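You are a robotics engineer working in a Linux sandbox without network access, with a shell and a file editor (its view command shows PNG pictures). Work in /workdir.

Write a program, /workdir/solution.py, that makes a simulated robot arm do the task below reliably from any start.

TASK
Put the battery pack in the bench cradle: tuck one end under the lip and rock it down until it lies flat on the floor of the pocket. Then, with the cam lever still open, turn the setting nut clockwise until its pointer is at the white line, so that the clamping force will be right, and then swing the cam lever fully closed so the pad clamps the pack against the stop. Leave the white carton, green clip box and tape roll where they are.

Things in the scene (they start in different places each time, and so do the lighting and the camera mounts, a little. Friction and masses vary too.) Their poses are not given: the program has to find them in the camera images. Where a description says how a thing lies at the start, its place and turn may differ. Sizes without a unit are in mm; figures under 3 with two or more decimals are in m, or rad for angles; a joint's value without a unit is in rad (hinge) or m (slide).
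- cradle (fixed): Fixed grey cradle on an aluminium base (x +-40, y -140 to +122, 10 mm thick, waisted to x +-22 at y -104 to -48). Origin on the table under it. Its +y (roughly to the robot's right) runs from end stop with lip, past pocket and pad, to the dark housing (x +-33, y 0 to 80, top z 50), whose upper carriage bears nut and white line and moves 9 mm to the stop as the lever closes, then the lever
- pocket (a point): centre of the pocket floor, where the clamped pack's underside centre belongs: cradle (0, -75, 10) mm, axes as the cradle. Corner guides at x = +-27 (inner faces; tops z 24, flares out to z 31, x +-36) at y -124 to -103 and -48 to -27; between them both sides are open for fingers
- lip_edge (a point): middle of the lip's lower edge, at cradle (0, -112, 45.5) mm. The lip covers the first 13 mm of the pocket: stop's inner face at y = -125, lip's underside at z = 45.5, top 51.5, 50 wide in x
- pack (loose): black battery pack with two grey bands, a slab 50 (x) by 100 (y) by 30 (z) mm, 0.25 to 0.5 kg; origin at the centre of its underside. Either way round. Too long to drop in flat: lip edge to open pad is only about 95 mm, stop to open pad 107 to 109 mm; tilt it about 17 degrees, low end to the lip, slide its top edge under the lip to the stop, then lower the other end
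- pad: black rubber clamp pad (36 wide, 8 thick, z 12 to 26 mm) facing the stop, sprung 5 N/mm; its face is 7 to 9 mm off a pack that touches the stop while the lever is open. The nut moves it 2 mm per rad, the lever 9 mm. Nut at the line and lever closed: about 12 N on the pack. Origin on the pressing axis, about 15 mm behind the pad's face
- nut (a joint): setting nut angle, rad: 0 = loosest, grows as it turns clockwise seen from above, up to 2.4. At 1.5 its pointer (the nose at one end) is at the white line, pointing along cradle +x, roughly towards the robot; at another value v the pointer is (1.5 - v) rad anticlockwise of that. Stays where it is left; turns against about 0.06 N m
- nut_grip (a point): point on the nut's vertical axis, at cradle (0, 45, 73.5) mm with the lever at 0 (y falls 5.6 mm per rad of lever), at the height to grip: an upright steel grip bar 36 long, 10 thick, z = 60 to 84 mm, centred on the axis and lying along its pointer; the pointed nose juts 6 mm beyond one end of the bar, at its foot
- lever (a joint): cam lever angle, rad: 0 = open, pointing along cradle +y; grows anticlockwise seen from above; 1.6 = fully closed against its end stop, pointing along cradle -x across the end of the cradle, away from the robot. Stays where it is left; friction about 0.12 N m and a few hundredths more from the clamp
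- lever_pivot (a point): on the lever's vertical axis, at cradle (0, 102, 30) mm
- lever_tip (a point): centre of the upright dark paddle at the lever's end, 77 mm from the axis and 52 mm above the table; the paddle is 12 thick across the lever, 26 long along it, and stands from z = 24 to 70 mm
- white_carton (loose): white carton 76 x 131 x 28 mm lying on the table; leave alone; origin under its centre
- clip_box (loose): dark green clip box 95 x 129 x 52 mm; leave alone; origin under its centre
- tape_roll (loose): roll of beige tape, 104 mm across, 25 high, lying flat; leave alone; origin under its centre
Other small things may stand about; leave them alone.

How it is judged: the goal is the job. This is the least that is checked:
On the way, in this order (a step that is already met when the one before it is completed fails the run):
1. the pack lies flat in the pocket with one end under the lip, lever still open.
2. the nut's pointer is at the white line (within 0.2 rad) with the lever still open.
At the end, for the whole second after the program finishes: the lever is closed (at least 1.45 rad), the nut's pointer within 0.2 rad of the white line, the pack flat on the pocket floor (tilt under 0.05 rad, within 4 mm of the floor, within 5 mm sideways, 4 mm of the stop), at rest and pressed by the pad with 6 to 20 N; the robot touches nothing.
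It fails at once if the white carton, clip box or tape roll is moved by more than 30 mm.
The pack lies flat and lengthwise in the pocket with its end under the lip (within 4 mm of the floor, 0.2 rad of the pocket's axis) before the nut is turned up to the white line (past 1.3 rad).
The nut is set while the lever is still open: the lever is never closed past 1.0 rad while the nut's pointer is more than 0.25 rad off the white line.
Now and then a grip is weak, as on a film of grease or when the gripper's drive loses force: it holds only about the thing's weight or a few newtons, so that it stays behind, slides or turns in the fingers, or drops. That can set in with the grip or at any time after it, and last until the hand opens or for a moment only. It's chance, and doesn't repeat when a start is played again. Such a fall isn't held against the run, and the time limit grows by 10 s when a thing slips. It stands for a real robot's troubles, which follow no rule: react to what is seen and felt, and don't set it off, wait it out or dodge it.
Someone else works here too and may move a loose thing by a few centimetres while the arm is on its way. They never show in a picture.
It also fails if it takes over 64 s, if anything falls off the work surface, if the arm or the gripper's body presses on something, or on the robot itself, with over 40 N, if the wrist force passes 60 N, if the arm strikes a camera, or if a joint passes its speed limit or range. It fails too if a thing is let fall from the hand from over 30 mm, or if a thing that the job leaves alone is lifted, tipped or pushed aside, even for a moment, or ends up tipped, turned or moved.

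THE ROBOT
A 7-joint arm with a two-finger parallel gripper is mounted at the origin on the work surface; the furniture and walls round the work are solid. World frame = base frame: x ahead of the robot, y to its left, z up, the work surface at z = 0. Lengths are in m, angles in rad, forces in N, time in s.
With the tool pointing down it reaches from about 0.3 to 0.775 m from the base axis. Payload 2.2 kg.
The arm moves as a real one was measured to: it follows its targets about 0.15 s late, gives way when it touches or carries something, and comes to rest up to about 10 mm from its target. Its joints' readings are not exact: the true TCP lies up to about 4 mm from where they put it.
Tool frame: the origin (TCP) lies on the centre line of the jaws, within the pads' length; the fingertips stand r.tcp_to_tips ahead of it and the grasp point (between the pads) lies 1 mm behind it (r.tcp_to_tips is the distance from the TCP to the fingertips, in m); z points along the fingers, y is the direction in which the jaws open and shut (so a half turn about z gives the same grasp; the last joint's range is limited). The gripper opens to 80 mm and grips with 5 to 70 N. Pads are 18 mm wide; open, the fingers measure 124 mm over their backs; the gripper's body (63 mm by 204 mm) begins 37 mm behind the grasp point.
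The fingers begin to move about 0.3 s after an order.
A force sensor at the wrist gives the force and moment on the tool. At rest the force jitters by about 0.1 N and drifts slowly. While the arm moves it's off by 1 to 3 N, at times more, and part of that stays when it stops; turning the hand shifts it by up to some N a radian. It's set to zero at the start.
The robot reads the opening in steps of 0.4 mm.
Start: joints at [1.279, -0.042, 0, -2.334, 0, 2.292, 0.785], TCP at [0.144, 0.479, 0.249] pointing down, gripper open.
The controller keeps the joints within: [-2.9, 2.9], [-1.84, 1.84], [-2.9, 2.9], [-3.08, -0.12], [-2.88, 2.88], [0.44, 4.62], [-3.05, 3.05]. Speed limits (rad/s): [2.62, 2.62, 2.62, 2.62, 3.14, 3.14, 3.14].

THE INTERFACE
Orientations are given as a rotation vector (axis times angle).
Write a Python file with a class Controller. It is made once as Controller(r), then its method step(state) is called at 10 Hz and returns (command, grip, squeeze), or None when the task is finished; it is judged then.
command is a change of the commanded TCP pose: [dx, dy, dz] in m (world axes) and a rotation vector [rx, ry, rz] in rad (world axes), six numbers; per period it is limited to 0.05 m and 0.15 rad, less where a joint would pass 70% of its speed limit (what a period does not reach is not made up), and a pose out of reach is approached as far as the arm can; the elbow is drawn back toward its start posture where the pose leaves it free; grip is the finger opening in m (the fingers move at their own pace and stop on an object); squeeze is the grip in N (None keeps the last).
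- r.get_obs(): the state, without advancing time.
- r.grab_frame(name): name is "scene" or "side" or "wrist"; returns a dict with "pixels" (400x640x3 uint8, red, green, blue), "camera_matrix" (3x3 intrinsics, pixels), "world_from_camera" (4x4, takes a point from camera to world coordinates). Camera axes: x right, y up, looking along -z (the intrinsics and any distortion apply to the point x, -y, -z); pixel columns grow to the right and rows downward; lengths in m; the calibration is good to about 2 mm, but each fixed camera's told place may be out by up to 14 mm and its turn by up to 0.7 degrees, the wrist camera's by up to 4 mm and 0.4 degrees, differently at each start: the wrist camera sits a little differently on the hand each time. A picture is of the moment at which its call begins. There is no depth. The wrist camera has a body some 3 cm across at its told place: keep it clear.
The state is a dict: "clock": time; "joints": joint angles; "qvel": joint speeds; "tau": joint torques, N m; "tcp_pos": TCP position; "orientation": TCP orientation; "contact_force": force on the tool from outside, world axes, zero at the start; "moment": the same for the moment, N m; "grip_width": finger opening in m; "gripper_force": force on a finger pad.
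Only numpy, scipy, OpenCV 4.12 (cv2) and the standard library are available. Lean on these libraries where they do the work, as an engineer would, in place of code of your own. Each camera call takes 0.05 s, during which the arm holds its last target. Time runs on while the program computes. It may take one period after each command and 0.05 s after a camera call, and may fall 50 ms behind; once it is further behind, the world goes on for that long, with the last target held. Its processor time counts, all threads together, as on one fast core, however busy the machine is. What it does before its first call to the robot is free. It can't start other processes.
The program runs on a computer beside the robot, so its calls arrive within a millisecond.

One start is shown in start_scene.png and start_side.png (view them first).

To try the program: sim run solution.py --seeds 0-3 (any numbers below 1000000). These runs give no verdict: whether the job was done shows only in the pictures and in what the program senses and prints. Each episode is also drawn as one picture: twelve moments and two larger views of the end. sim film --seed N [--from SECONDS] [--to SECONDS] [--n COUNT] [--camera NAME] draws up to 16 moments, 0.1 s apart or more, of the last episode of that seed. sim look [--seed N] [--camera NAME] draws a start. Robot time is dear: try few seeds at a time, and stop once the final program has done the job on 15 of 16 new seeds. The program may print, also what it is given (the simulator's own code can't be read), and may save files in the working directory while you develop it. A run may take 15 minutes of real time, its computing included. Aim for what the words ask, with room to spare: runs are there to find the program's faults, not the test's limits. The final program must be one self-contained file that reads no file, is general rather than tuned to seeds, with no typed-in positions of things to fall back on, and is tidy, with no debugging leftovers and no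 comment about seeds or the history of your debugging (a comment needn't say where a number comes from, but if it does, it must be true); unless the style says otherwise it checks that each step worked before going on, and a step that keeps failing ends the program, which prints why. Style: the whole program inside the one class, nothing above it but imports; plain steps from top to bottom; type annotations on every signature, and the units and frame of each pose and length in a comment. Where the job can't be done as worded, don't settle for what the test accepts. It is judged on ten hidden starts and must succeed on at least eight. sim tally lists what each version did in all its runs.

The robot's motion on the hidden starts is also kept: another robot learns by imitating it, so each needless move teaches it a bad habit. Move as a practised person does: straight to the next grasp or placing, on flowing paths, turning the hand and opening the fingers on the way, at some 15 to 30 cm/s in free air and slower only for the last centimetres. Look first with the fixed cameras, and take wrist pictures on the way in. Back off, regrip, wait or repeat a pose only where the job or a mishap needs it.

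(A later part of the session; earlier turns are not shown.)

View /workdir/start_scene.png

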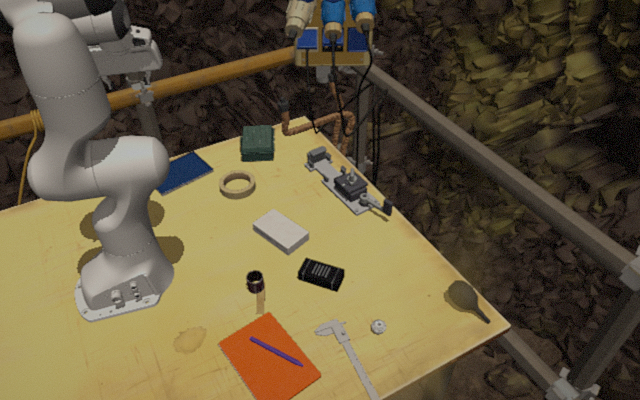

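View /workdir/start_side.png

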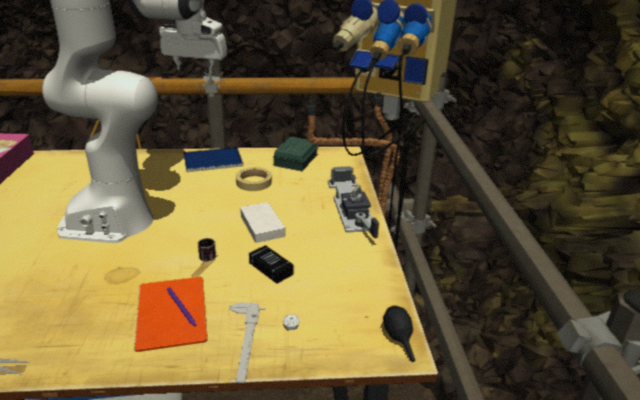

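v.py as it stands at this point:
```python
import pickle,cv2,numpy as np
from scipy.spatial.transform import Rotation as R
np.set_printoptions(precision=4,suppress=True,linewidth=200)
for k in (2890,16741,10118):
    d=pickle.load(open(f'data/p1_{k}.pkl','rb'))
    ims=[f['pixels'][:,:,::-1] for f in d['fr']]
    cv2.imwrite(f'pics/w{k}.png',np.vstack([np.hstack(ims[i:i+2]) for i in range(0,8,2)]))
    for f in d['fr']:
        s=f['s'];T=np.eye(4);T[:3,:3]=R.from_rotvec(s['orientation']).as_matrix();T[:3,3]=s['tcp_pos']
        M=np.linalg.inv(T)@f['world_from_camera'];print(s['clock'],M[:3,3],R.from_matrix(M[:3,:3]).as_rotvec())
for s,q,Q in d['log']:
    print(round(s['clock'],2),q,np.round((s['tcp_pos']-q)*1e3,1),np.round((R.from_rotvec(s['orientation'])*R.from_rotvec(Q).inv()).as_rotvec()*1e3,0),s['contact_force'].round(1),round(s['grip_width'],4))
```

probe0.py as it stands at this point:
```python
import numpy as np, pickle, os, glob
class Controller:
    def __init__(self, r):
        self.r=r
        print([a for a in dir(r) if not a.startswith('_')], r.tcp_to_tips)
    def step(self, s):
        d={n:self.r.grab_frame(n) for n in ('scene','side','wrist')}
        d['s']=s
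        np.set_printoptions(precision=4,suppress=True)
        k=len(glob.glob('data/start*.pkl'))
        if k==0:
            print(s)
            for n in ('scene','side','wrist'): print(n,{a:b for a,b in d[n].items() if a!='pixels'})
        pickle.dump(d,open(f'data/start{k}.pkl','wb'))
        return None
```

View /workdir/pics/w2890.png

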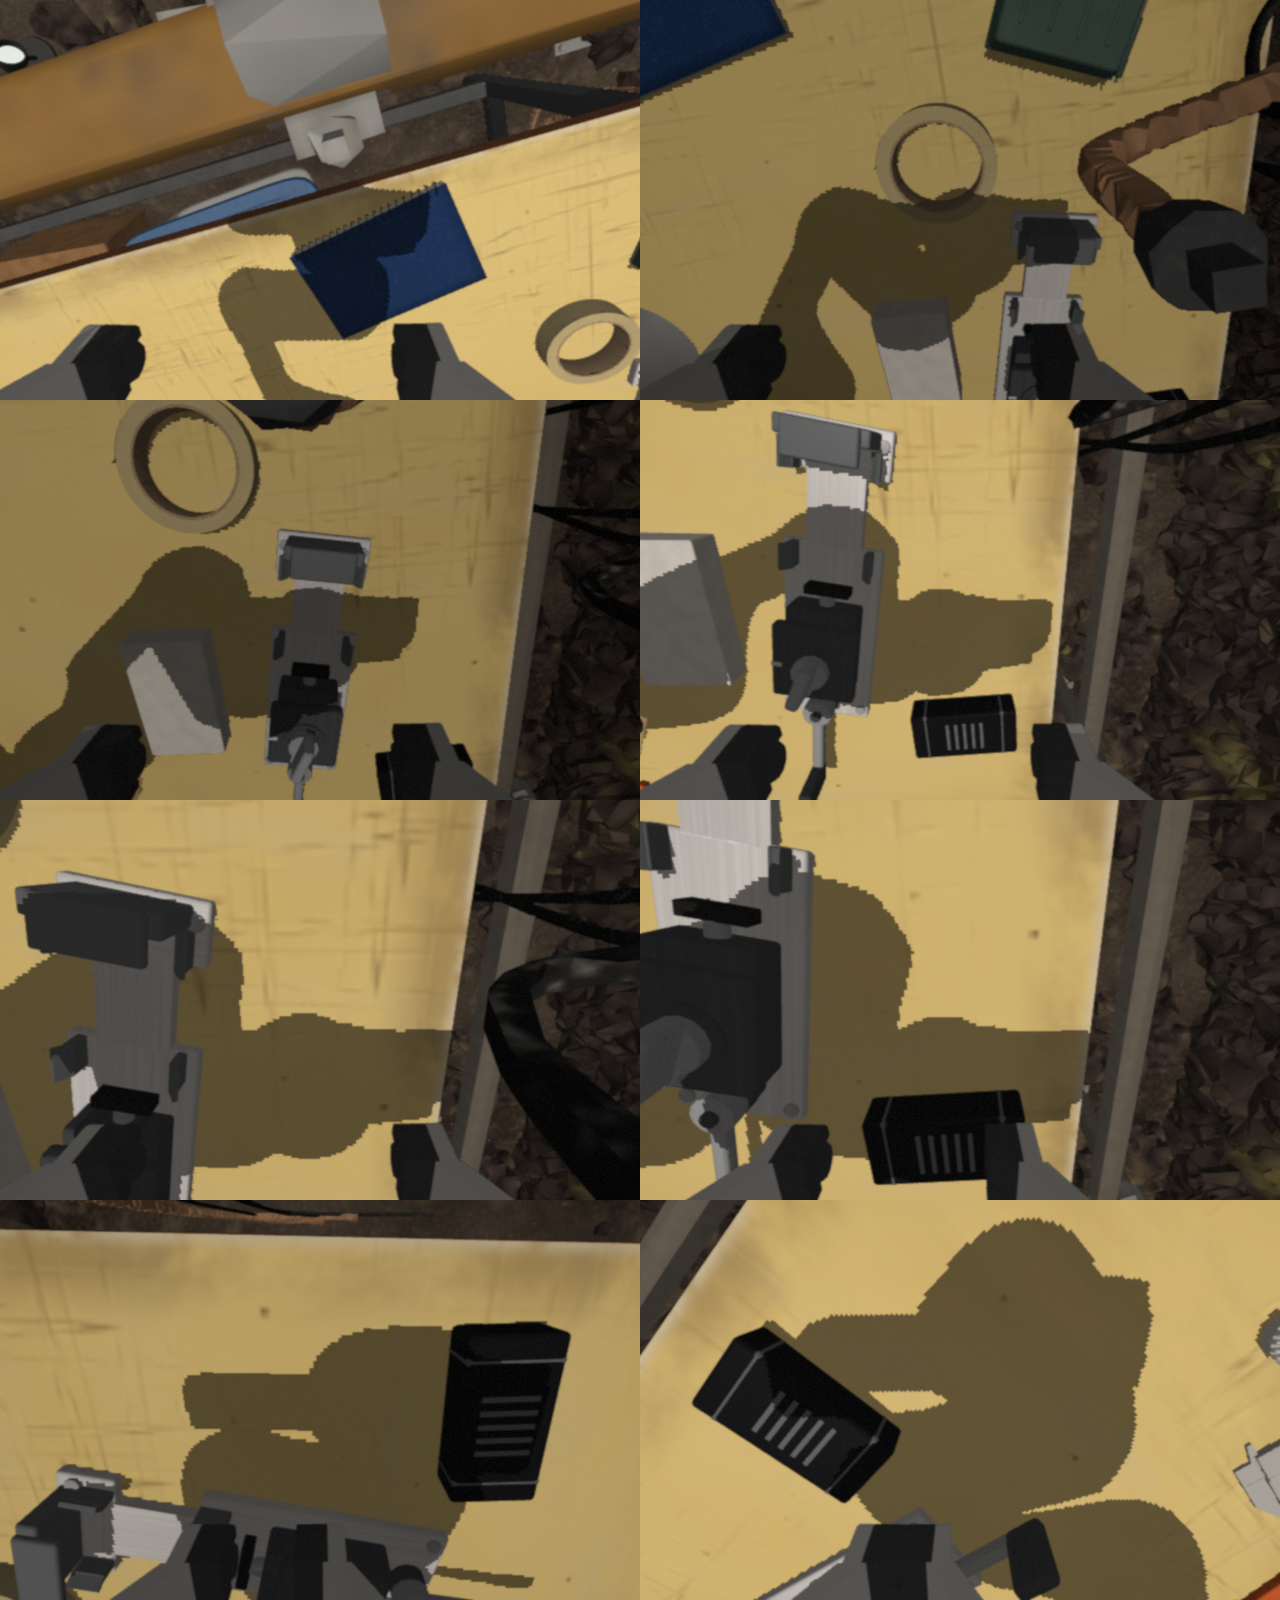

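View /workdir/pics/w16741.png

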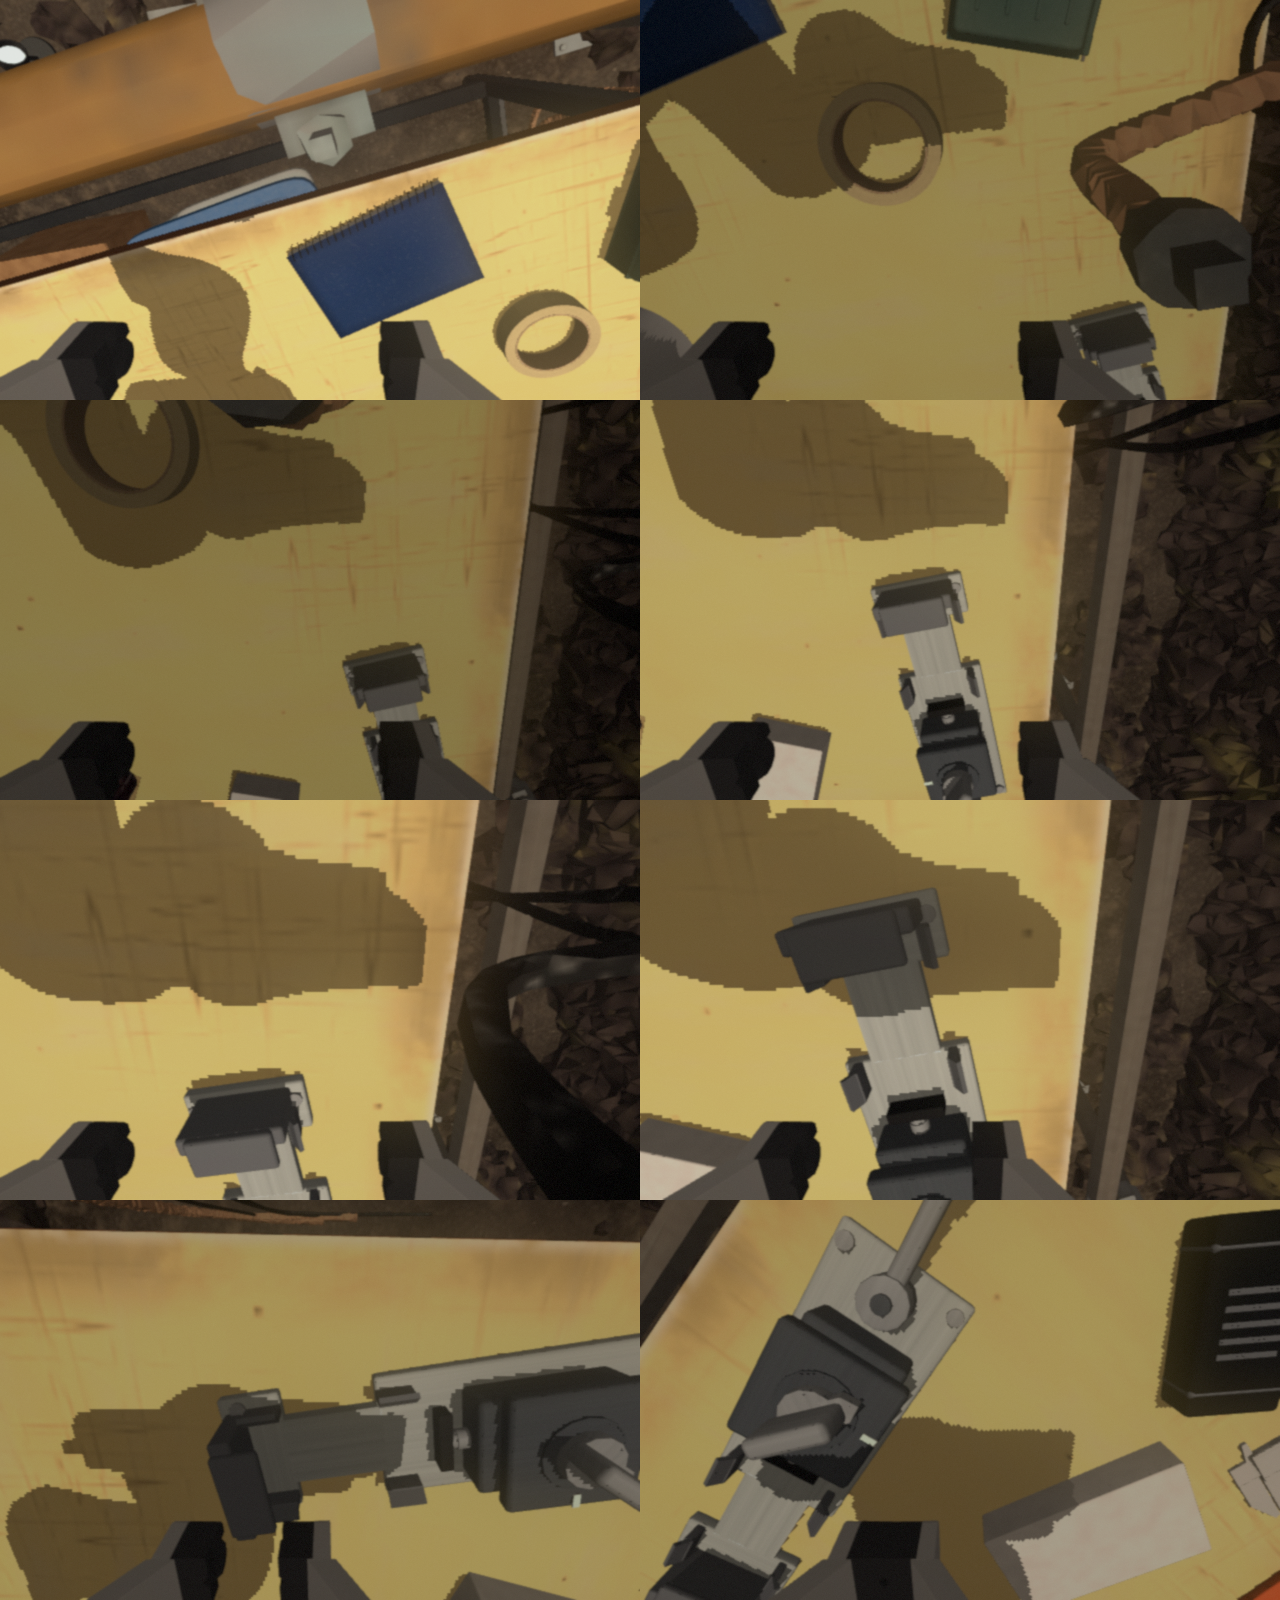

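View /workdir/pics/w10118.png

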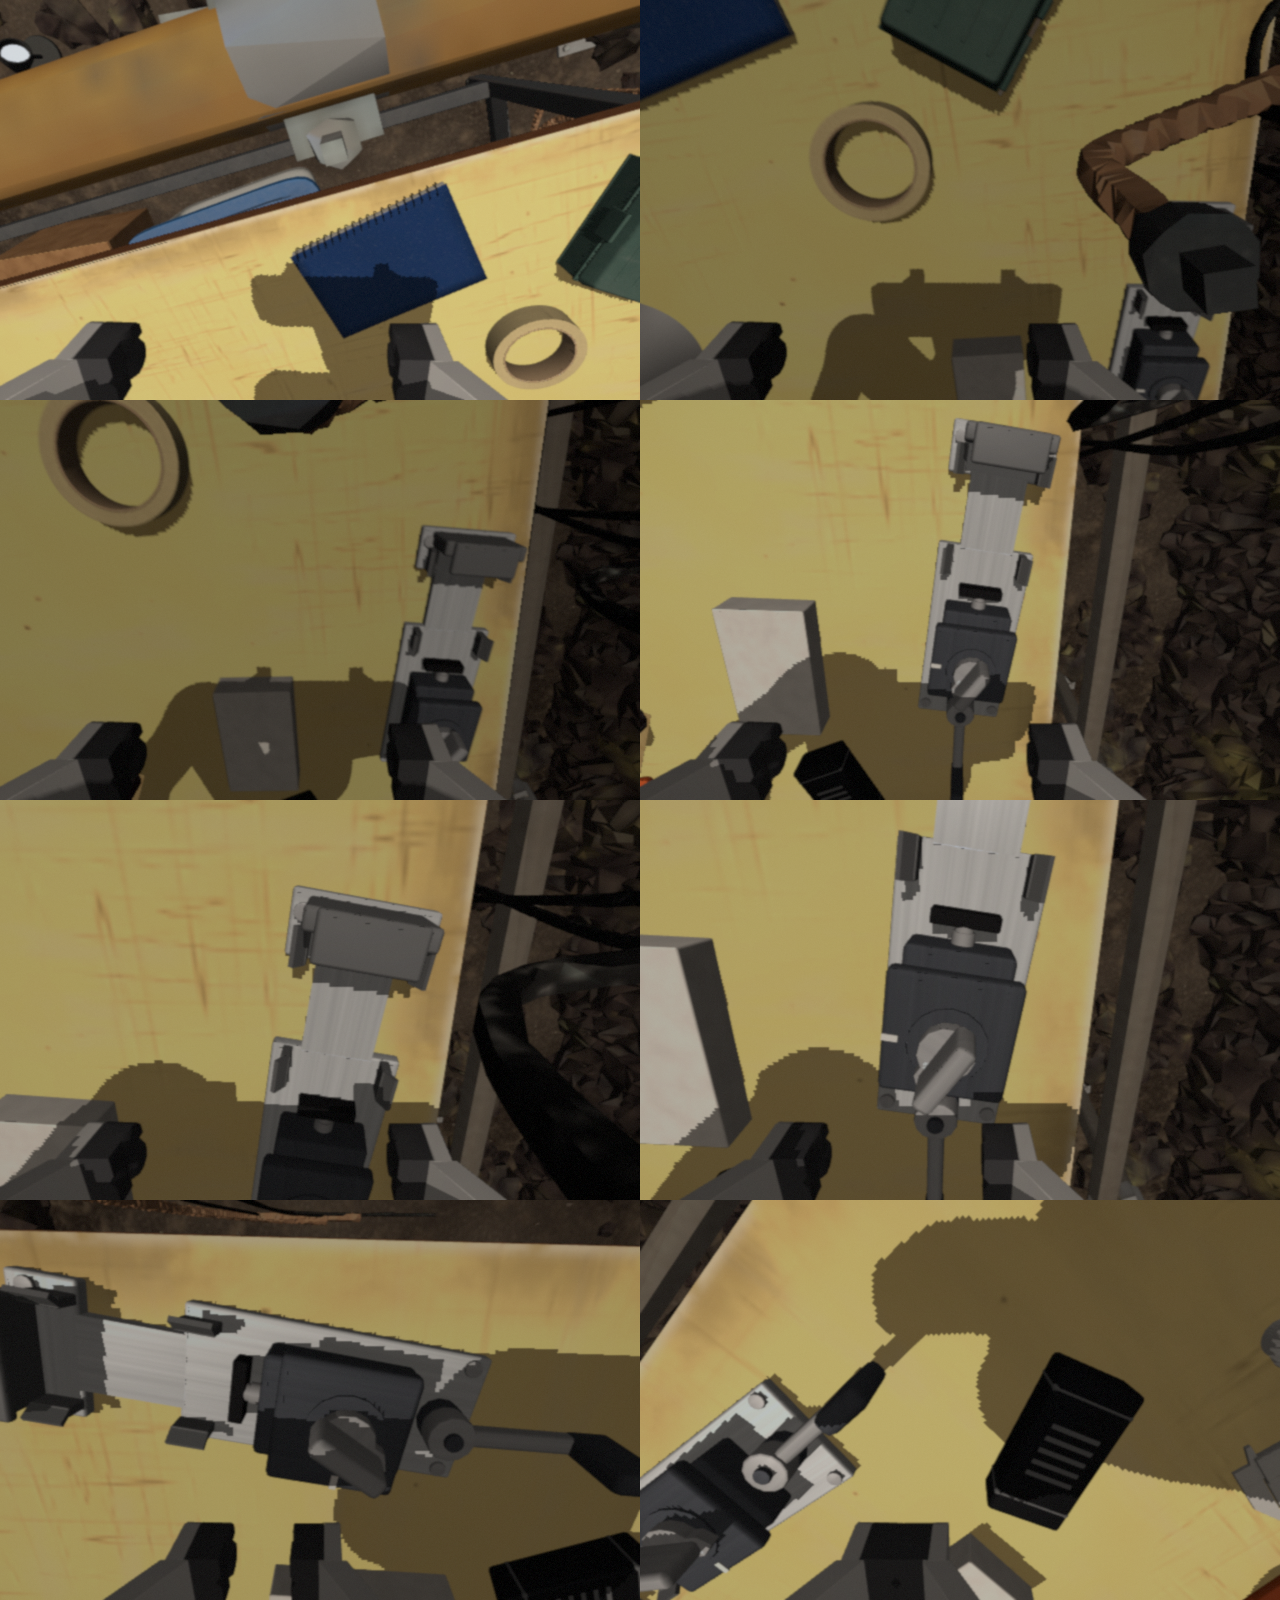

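```bash
cd /workdir; cat > v.py <<'E'
import pickle,cv2,numpy as np
np.set_printoptions(precision=3,suppress=True,linewidth=200)
d=pickle.load(open('data/p1_10118.pkl','rb'))
ims=[cv2.resize(cv2.convertScaleAbs(d['fix'][n]['pixels'][0:260,230:470,::-1],alpha=2),None,fx=4,fy=4,interpolation=cv2.INTER_CUBIC) for n in('scene','side')]
cv2.imwrite('pics/a.png',np.hstack(ims))
def ray(f,u,v):
    W=f['world_from_camera'];d=W[:3,:3]@(np.linalg.inv(f['camera_matrix'])@[u,v,1]*[1,-1,-1]);return W[:3,3],d/np.linalg.norm(d)
def tri(*rs):
    A=sum(np.eye(3)-np.outer(d,d) for o,d in rs);b=sum((np.eye(3)-np.outer(d,d))@o for o,d in rs);p=np.linalg.solve(A,b)
    return p,[np.linalg.norm(np.cross(p-o,d)).round(4) for o,d in rs]
F=d['fr']
for f in F: print(f['world_from_camera'][:3,3])
print('head',tri(ray(F[1],560,312),ray(F[2],280,32)))
print('cable',tri(ray(F[3],432,20),ray(F[4],490,205)))
for z in np.arange(0.05,.2,.02):
    o,e=ray(F[4],490,205);p=o+e*(z-o[2])/e[2];f=F[3];W=f['world_from_camera'];c=f['camera_matrix']@((p-W[:3,3])@W[:3,:3]*[1,-1,-1]);print(p,c[:2]/c[2])
E
python3 v.py
```

View /workdir/pics/a.png

```text
[0.187 0.551 0.332]
[0.426 0.253 0.318]
[0.489 0.171 0.314]
[0.569 0.084 0.303]
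[0.587 0.123 0.205]
[0.587 0.005 0.207]
[ 0.651 -0.067  0.205]
[ 0.565 -0.292  0.209]
head (array([0.481, 0.177, 0.232]), [np.float64(0.0005), np.float64(0.0005)])
cable (array([0.617, 0.097, 0.14 ]), [np.float64(0.0007), np.float64(0.0007)])
[0.661 0.06  0.05 ] [453.28   90.567]
[0.651 0.069 0.07 ] [450.669  80.049]
[0.642 0.077 0.09 ] [447.496  67.261]
[0.632 0.085 0.11 ] [443.555  51.381]
[0.622 0.093 0.13 ] [438.53   31.134]
[0.613 0.101 0.15 ] [431.902   4.43 ]
[0.603 0.109 0.17 ] [422.761 -32.404]
[0.594 0.117 0.19 ] [409.339 -86.484]
```

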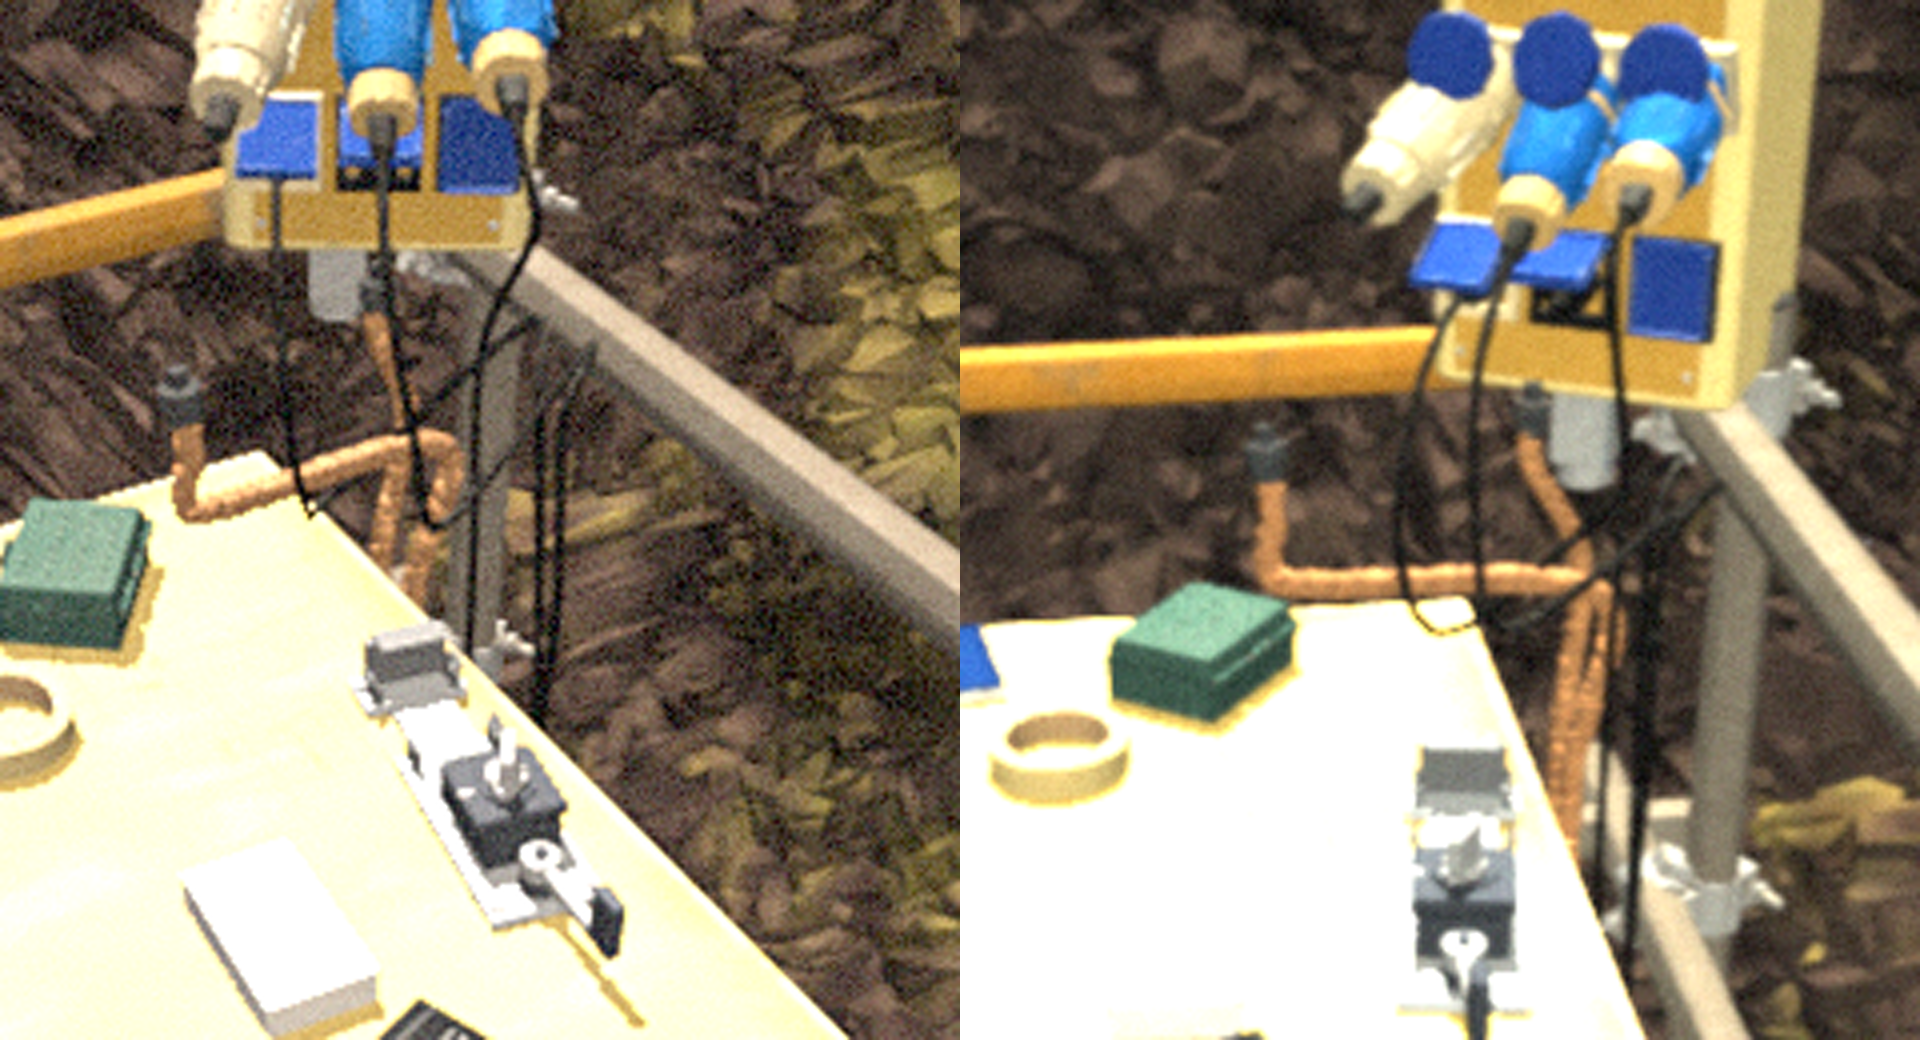

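```bash
cd /workdir; cat >> v.py <<'E'
S,I=d['fix']['scene'],d['fix']['side']
def t(n,a,b): print(n,tri(ray(S,230+a[0]/4,a[1]/4),ray(I,230+(b[0]-960)/4,b[1]/4)))
t('headtop',(180,370),(1265,428));t('elbow',(192,510),(1275,578));t('bend',(420,440),(1590,580))
t('white',(215,135),(1355,208));t('blue1',(380,150),(1512,245));t('blue2',(515,110),(1630,215));t('loop1',(312,515),(1440,630));t('loop2',(435,525),(1500,630))
t('boxL',(230,245),(1445,380));t('boxR',(520,245),(1725,405))
E
python3 v.py | tail -10; sim run probe0.py --seeds 8-23 | grep -c ran
```

```text
headtop (array([0.485, 0.226, 0.237]), [np.float64(0.003), np.float64(0.003)])
elbow (array([0.491, 0.229, 0.124]), [np.float64(0.0037), np.float64(0.0037)])
bend (array([0.737, 0.315, 0.068]), [np.float64(0.0085), np.float64(0.0085)])
white (array([0.553, 0.295, 0.364]), [np.float64(0.0069), np.float64(0.0069)])
blue1 (array([0.655, 0.253, 0.347]), [np.float64(0.0058), np.float64(0.0058)])
blue2 (array([0.72 , 0.192, 0.381]), [np.float64(0.0041), np.float64(0.0041)])
loop1 (array([0.618, 0.282, 0.051]), [np.float64(0.0054), np.float64(0.0054)])
loop2 (array([0.636, 0.135, 0.118]), [np.float64(0.0037), np.float64(0.0037)])
boxL (array([0.65 , 0.478, 0.182]), [np.float64(0.0029), np.float64(0.0029)])
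boxR (array([0.84 , 0.344, 0.196]), [np.float64(0.0054), np.float64(0.0054)])
16
```

```bash
cd /workdir; cat > v.py <<'E'
import pickle,cv2,numpy as np,glob
D=[pickle.load(open(k,'rb')) for k in sorted(glob.glob('data/start*.pkl'),key=lambda s:int(s[10:-4]))]
print(len(D))
def top(f,z=0.02):
    x,y=np.meshgrid(np.arange(0.25,0.75,.002),np.arange(.35,-.5,-.002))
    P=np.stack([x,y,x*0+z],-1);W=f['world_from_camera'];c=(P-W[:3,3])@W[:3,:3]*[1,-1,-1];u=c@f['camera_matrix'].T
    return cv2.remap(f['pixels'][:,:,::-1].copy(),(u[...,0]/u[...,2]).astype('f'),(u[...,1]/u[...,2]).astype('f'),cv2.INTER_CUBIC)
ims=[top(d['scene']) for d in D]
while len(ims)%8: ims.append(ims[0]*0)
cv2.imwrite('pics/top.png',np.vstack([np.hstack(ims[i:i+8]) for i in range(0,len(ims),8)]))
E
python3 v.py
```

View /workdir/pics/top.png

```text
24
```

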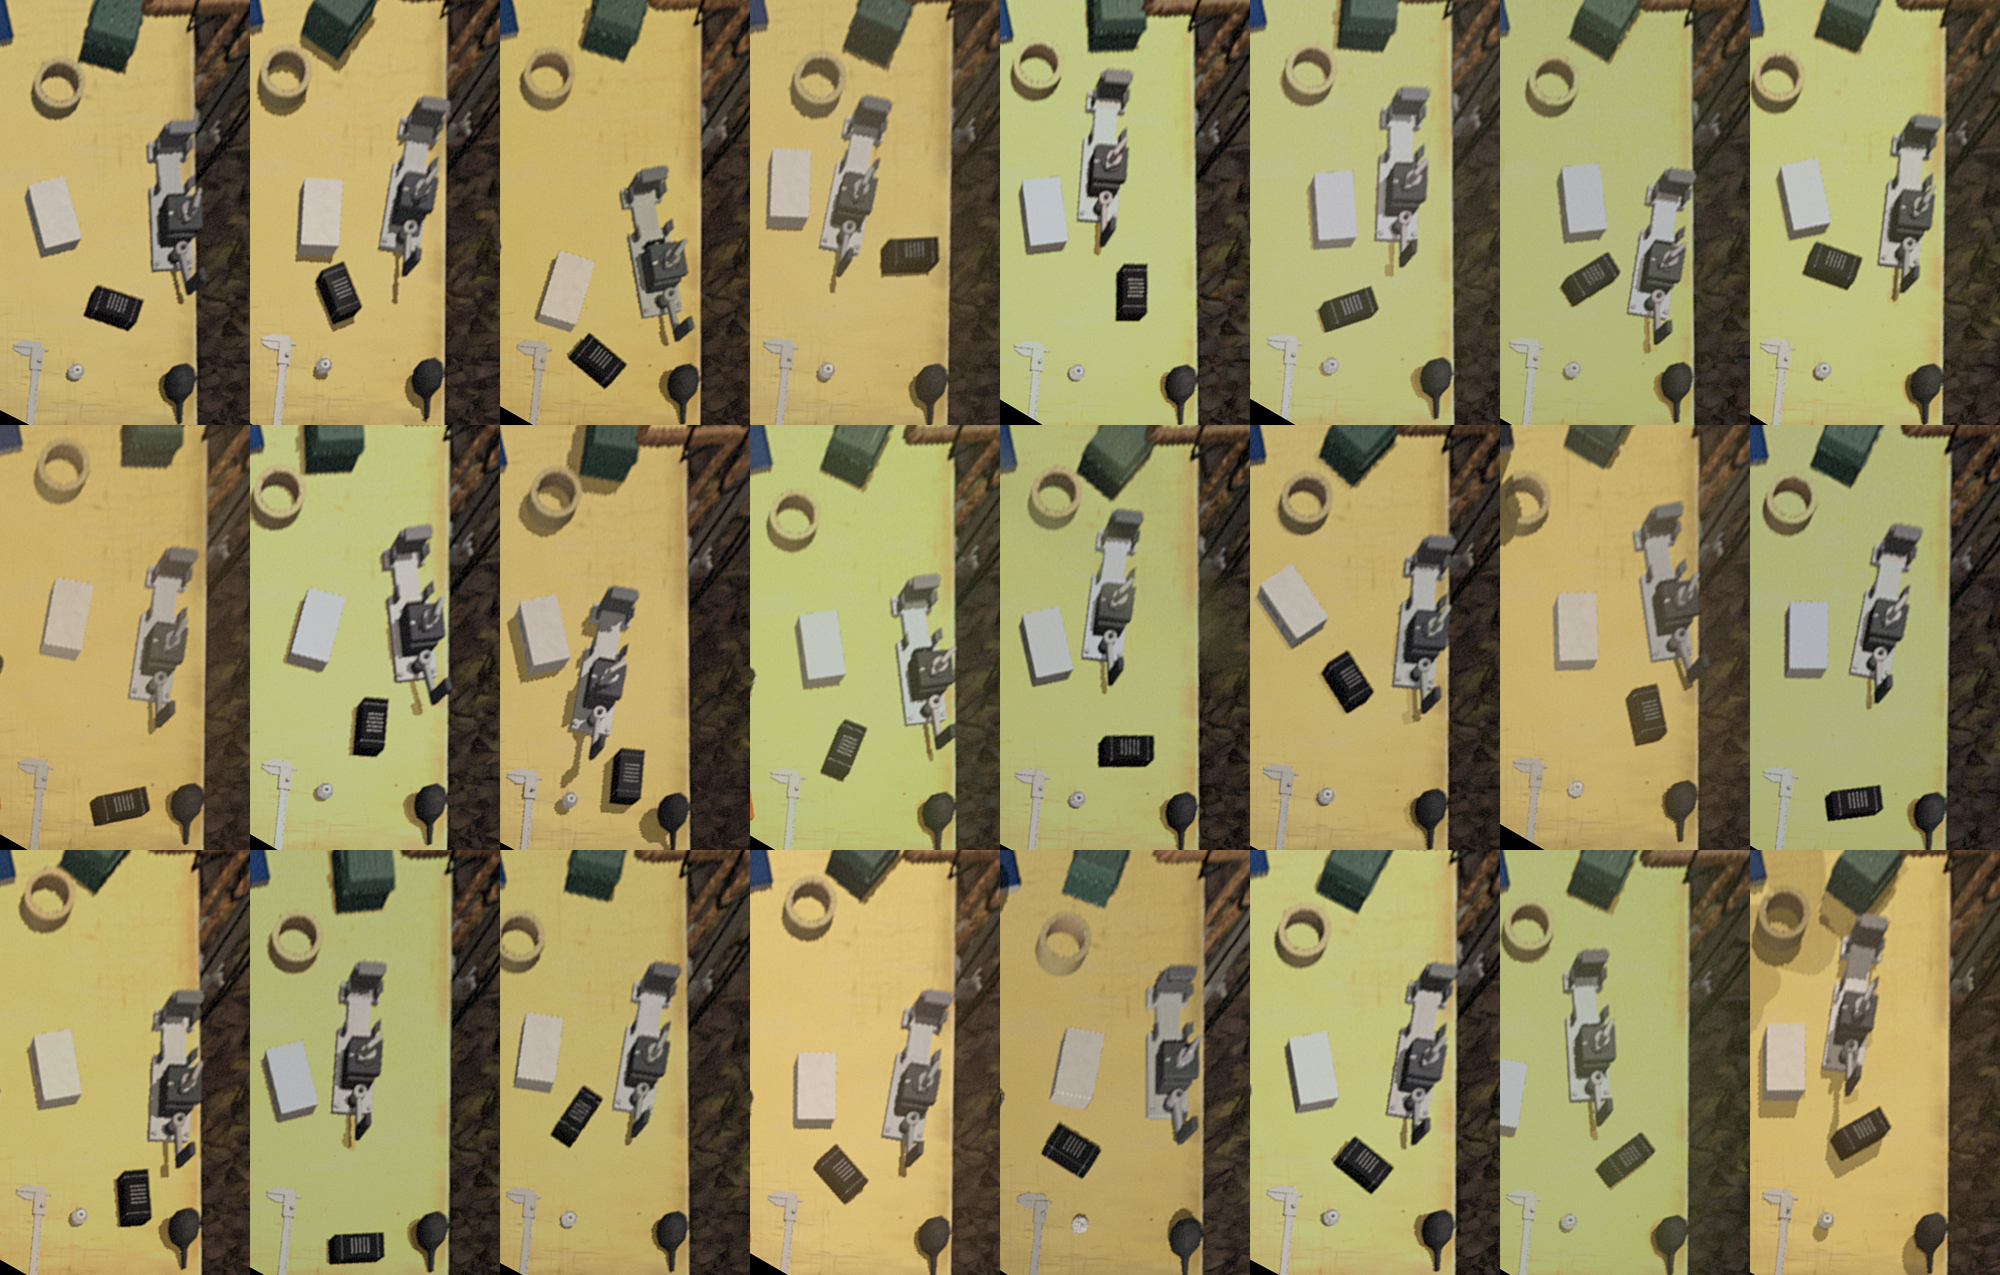

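```bash
cd /workdir; cat > v.py <<'E'
import pickle,cv2,numpy as np
def z(k,i,x0,y0,w=320,h=260,s=3):
    d=pickle.load(open(f'data/p1_{k}.pkl','rb'));im=d['fr'][i]['pixels'][y0:y0+h,x0:x0+w,::-1]
    im=(255*(im/255.)**.6).astype('u1');return cv2.resize(im,None,fx=s,fy=s,interpolation=cv2.INTER_CUBIC)
cv2.imwrite('pics/a.png',np.vstack([np.hstack([z(10118,5,170,90),z(16741,7,40,60)]),np.hstack([z(10118,6,200,70),z(16741,5,60,70)]),np.hstack([z(2890,6,310,80),z(10118,5,110,140)])]))
E
python3 v.py
```

View /workdir/pics/a.png

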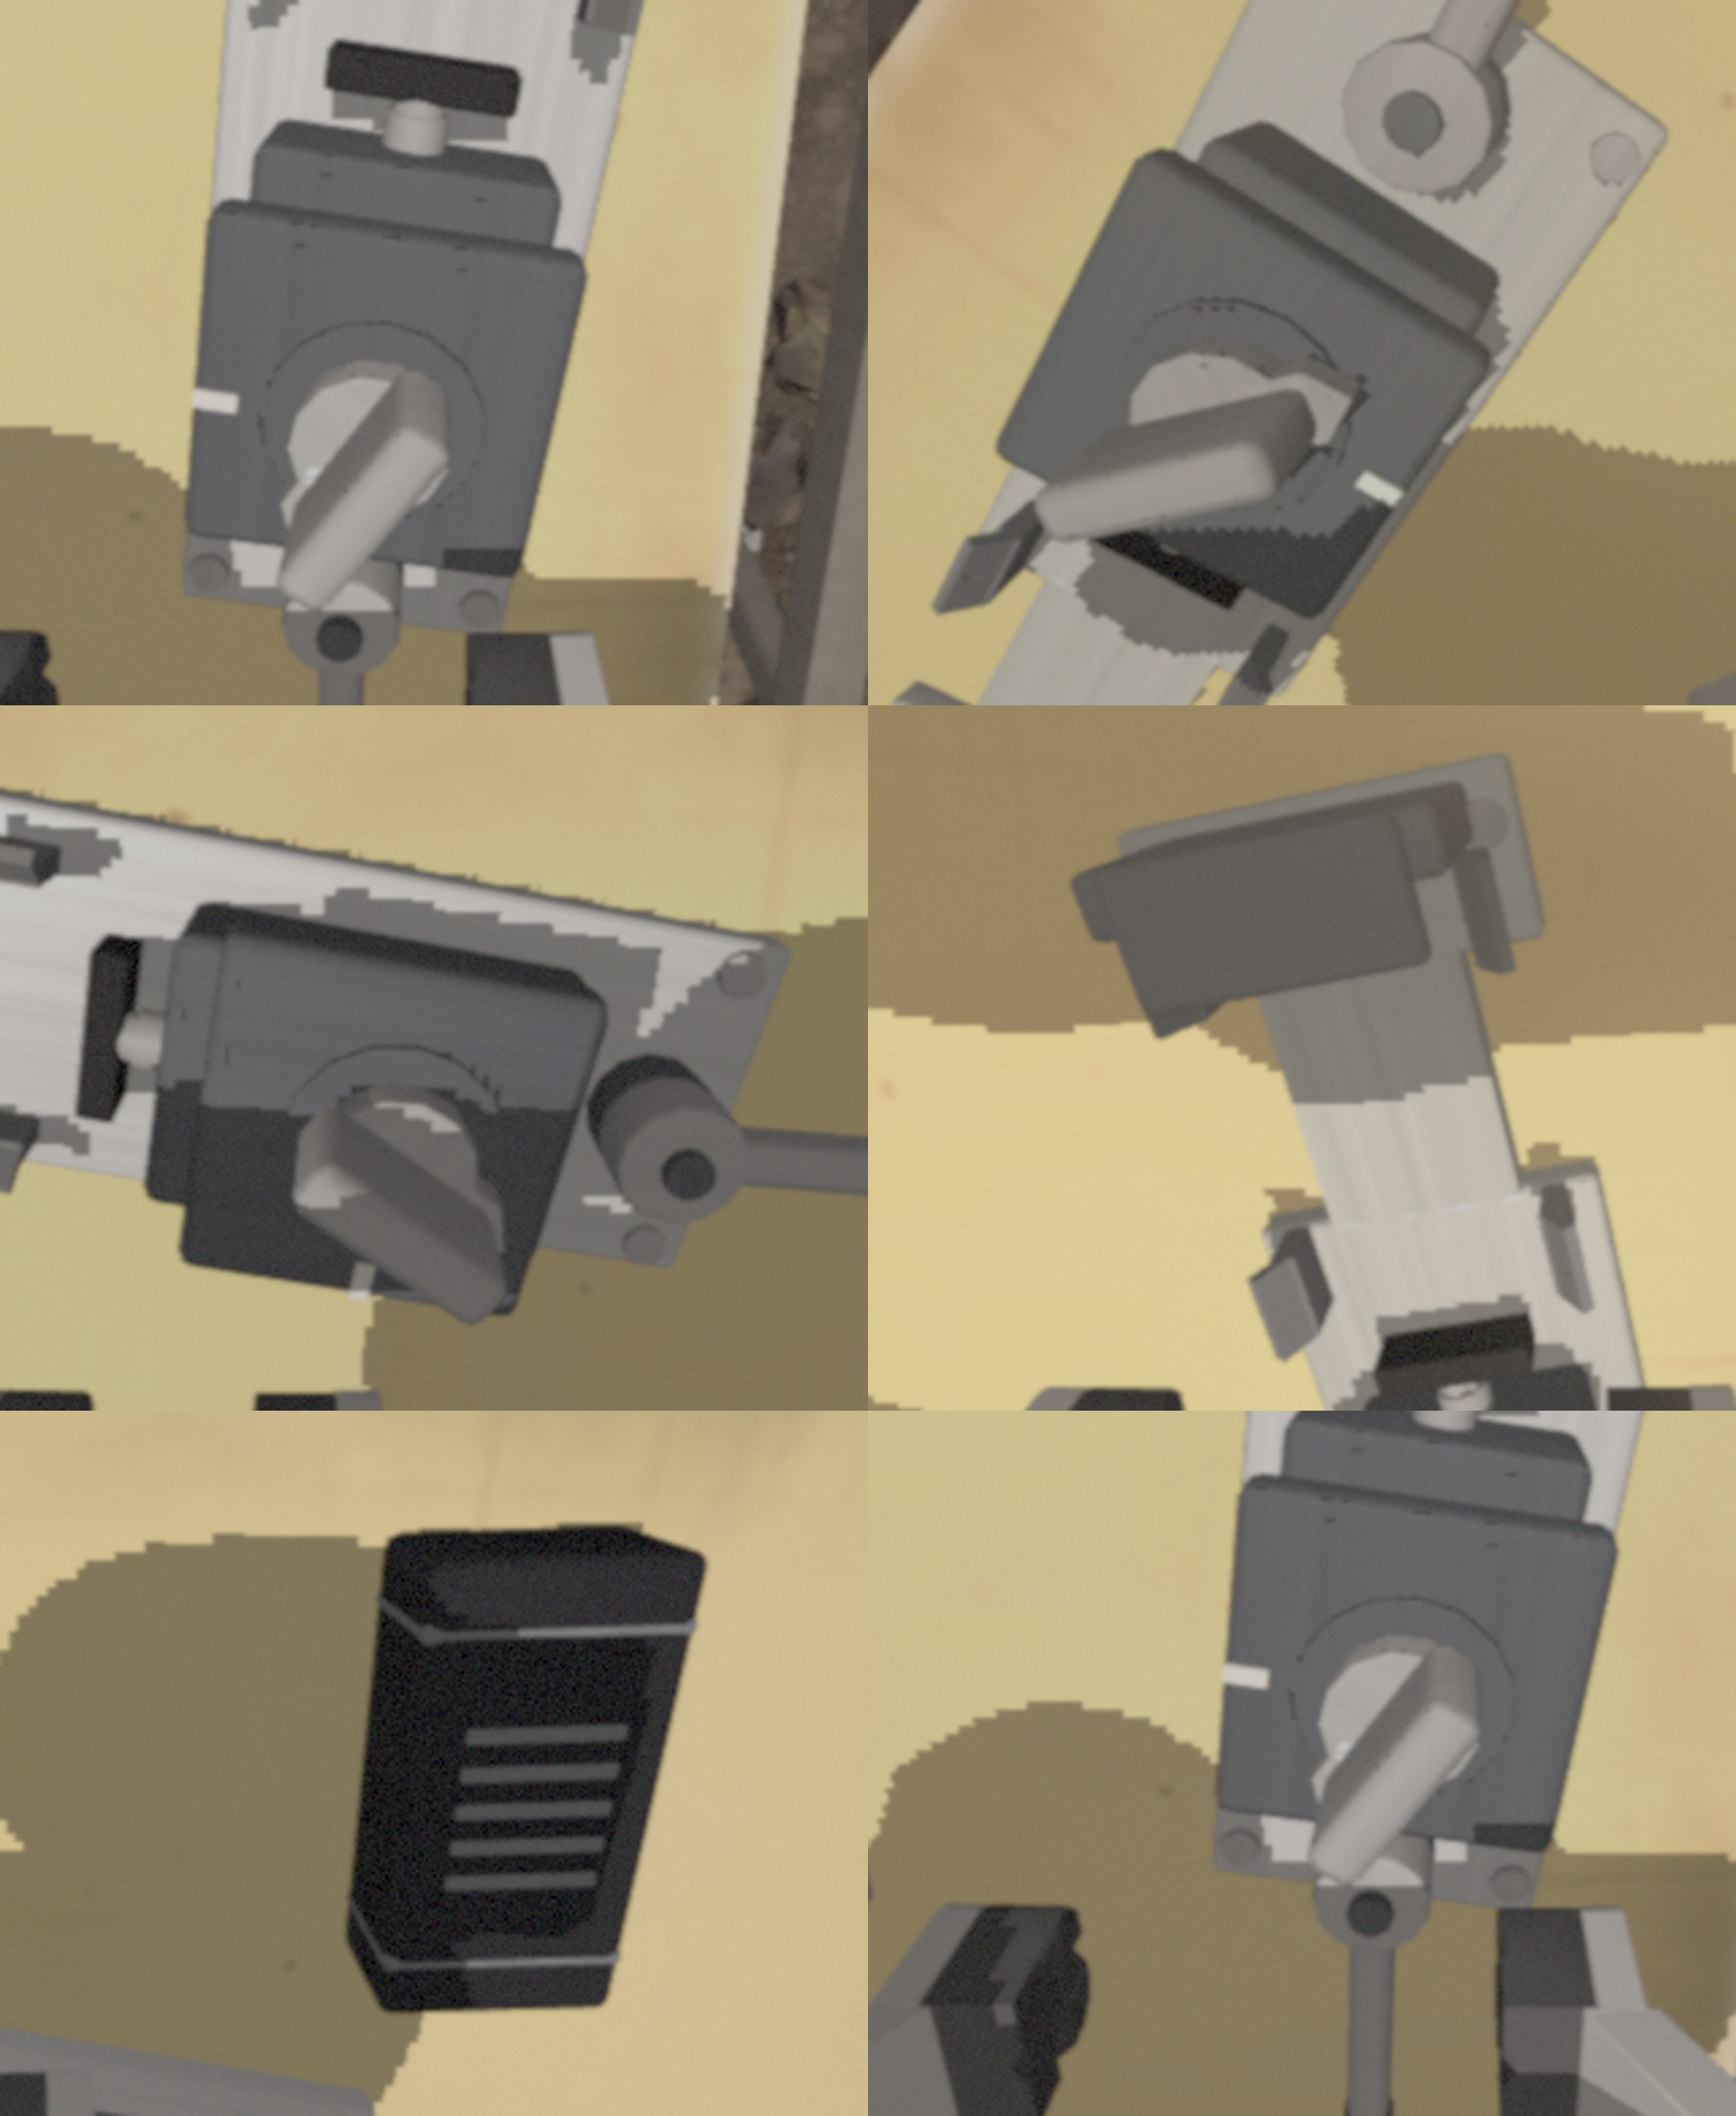

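```bash
cd /workdir; cat > v.py <<'E'
import pickle,cv2,numpy as np,glob
np.set_printoptions(precision=2,suppress=True,linewidth=200)
from scipy.spatial.transform import Rotation as R
D=[pickle.load(open(k,'rb')) for k in sorted(glob.glob('data/start*.pkl'),key=lambda s:int(s[10:-4]))]
def feat(d):
    im=d['wrist']['pixels'].astype('f');return ((im[...,:2].min(2)-im[...,2])/(im.max(2)+15)).clip(0,.3)
ref=feat(D[4]);ws=[];ims=[]
mask=np.zeros((400,640),'u1');mask[310:395,5:170]=1;mask[345:395,365:520]=1;mask[310:395,410:520]=1
for d in D:
    f=feat(d);m=cv2.matchTemplate(f[280:400,0:200],ref[295:365,50:160],cv2.TM_CCOEFF_NORMED);y,x=np.unravel_index(m.argmax(),m.shape)
    W=np.float32([[1,0,x-50],[0,1,y-15]])
    _,W=cv2.findTransformECC(ref,f,W,cv2.MOTION_AFFINE,(3,100,1e-5),mask,5);ws.append(W)
    print(W@[270,330,1]-[270,330],W[0,0])
Wm=np.vstack([np.mean(ws,0),[0,0,1]])
for d,W in zip(D,ws):
    A=(np.vstack([W,[0,0,1]])@np.linalg.inv(Wm))[:2]
    ims.append(cv2.warpAffine(d['wrist']['pixels'],A,(640,400),flags=cv2.INTER_LINEAR|cv2.WARP_INVERSE_MAP))
im=np.mean(ims,0)[:,:,::-1];im=(255*(im/255)**.6).astype('u1')
big=cv2.resize(im,None,fx=6,fy=6,interpolation=cv2.INTER_CUBIC)
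s=D[0]['s'];T=np.eye(4);T[:3,:3]=R.from_rotvec(s['orientation']).as_matrix();T[:3,3]=s['tcp_pos']
M=np.linalg.inv(D[0]['wrist']['world_from_camera'])@T;K=D[0]['wrist']['camera_matrix']
def pr(p):
    c=K@((M@np.r_[np.array(p)/1e3,1])[:3]*[1,-1,-1]);return tuple(((c[:2]/c[2]+.5)*6).astype(int))
for sg in(1,-1):
  for x in(-8.8,8.8):
    for y in(40,48,55): cv2.line(big,pr([x,sg*y,8]),pr([x,sg*y,-10]),(0,0,255))
    for z in(8,-10): cv2.line(big,pr([x,sg*40,z]),pr([x,sg*55,z]),(0,255,0))
  cv2.line(big,pr([8.8,sg*40,8]),pr([-8.8,sg*40,8]),(255,0,0))
cv2.imwrite('pics/a.png',np.vstack([big[1750:,0:1200],big[1750:,2150:3350]]))
E
python3 v.py
```

View /workdir/pics/a.png

```text
[-3.56 14.94] 1.0252203
[-1.46 19.42] 0.99577796
[-11.61  19.06] 1.01235
[ 0.83 21.01] 1.0148116
[ 0. -0.] 1.0
[-0.58 18.7 ] 1.0354277
[-2.5   4.85] 0.9936256
[-7.44 14.81] 1.0164901
[-9.95 15.26] 0.9858071
[ 1.29 16.46] 1.0303977
[ 1.22 17.8 ] 0.9871073
[-8.48 16.8 ] 1.0113813
[-5.59 13.67] 1.0354915
[ 1.54 17.  ] 1.0283996
[-0.25 18.46] 1.0137286
[-21.52  20.84] 1.0877918
[-7.32 10.62] 1.03649
[-7.46 24.51] 1.0448464
[-10.24  15.69] 1.0061599
[-2.82 24.66] 1.0242873
[-4.2 14.7] 1.0296369
[-3.69 10.7 ] 1.0182217
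[-1.   14.41] 0.9934357
[-3.82 20.97] 1.0344683
```

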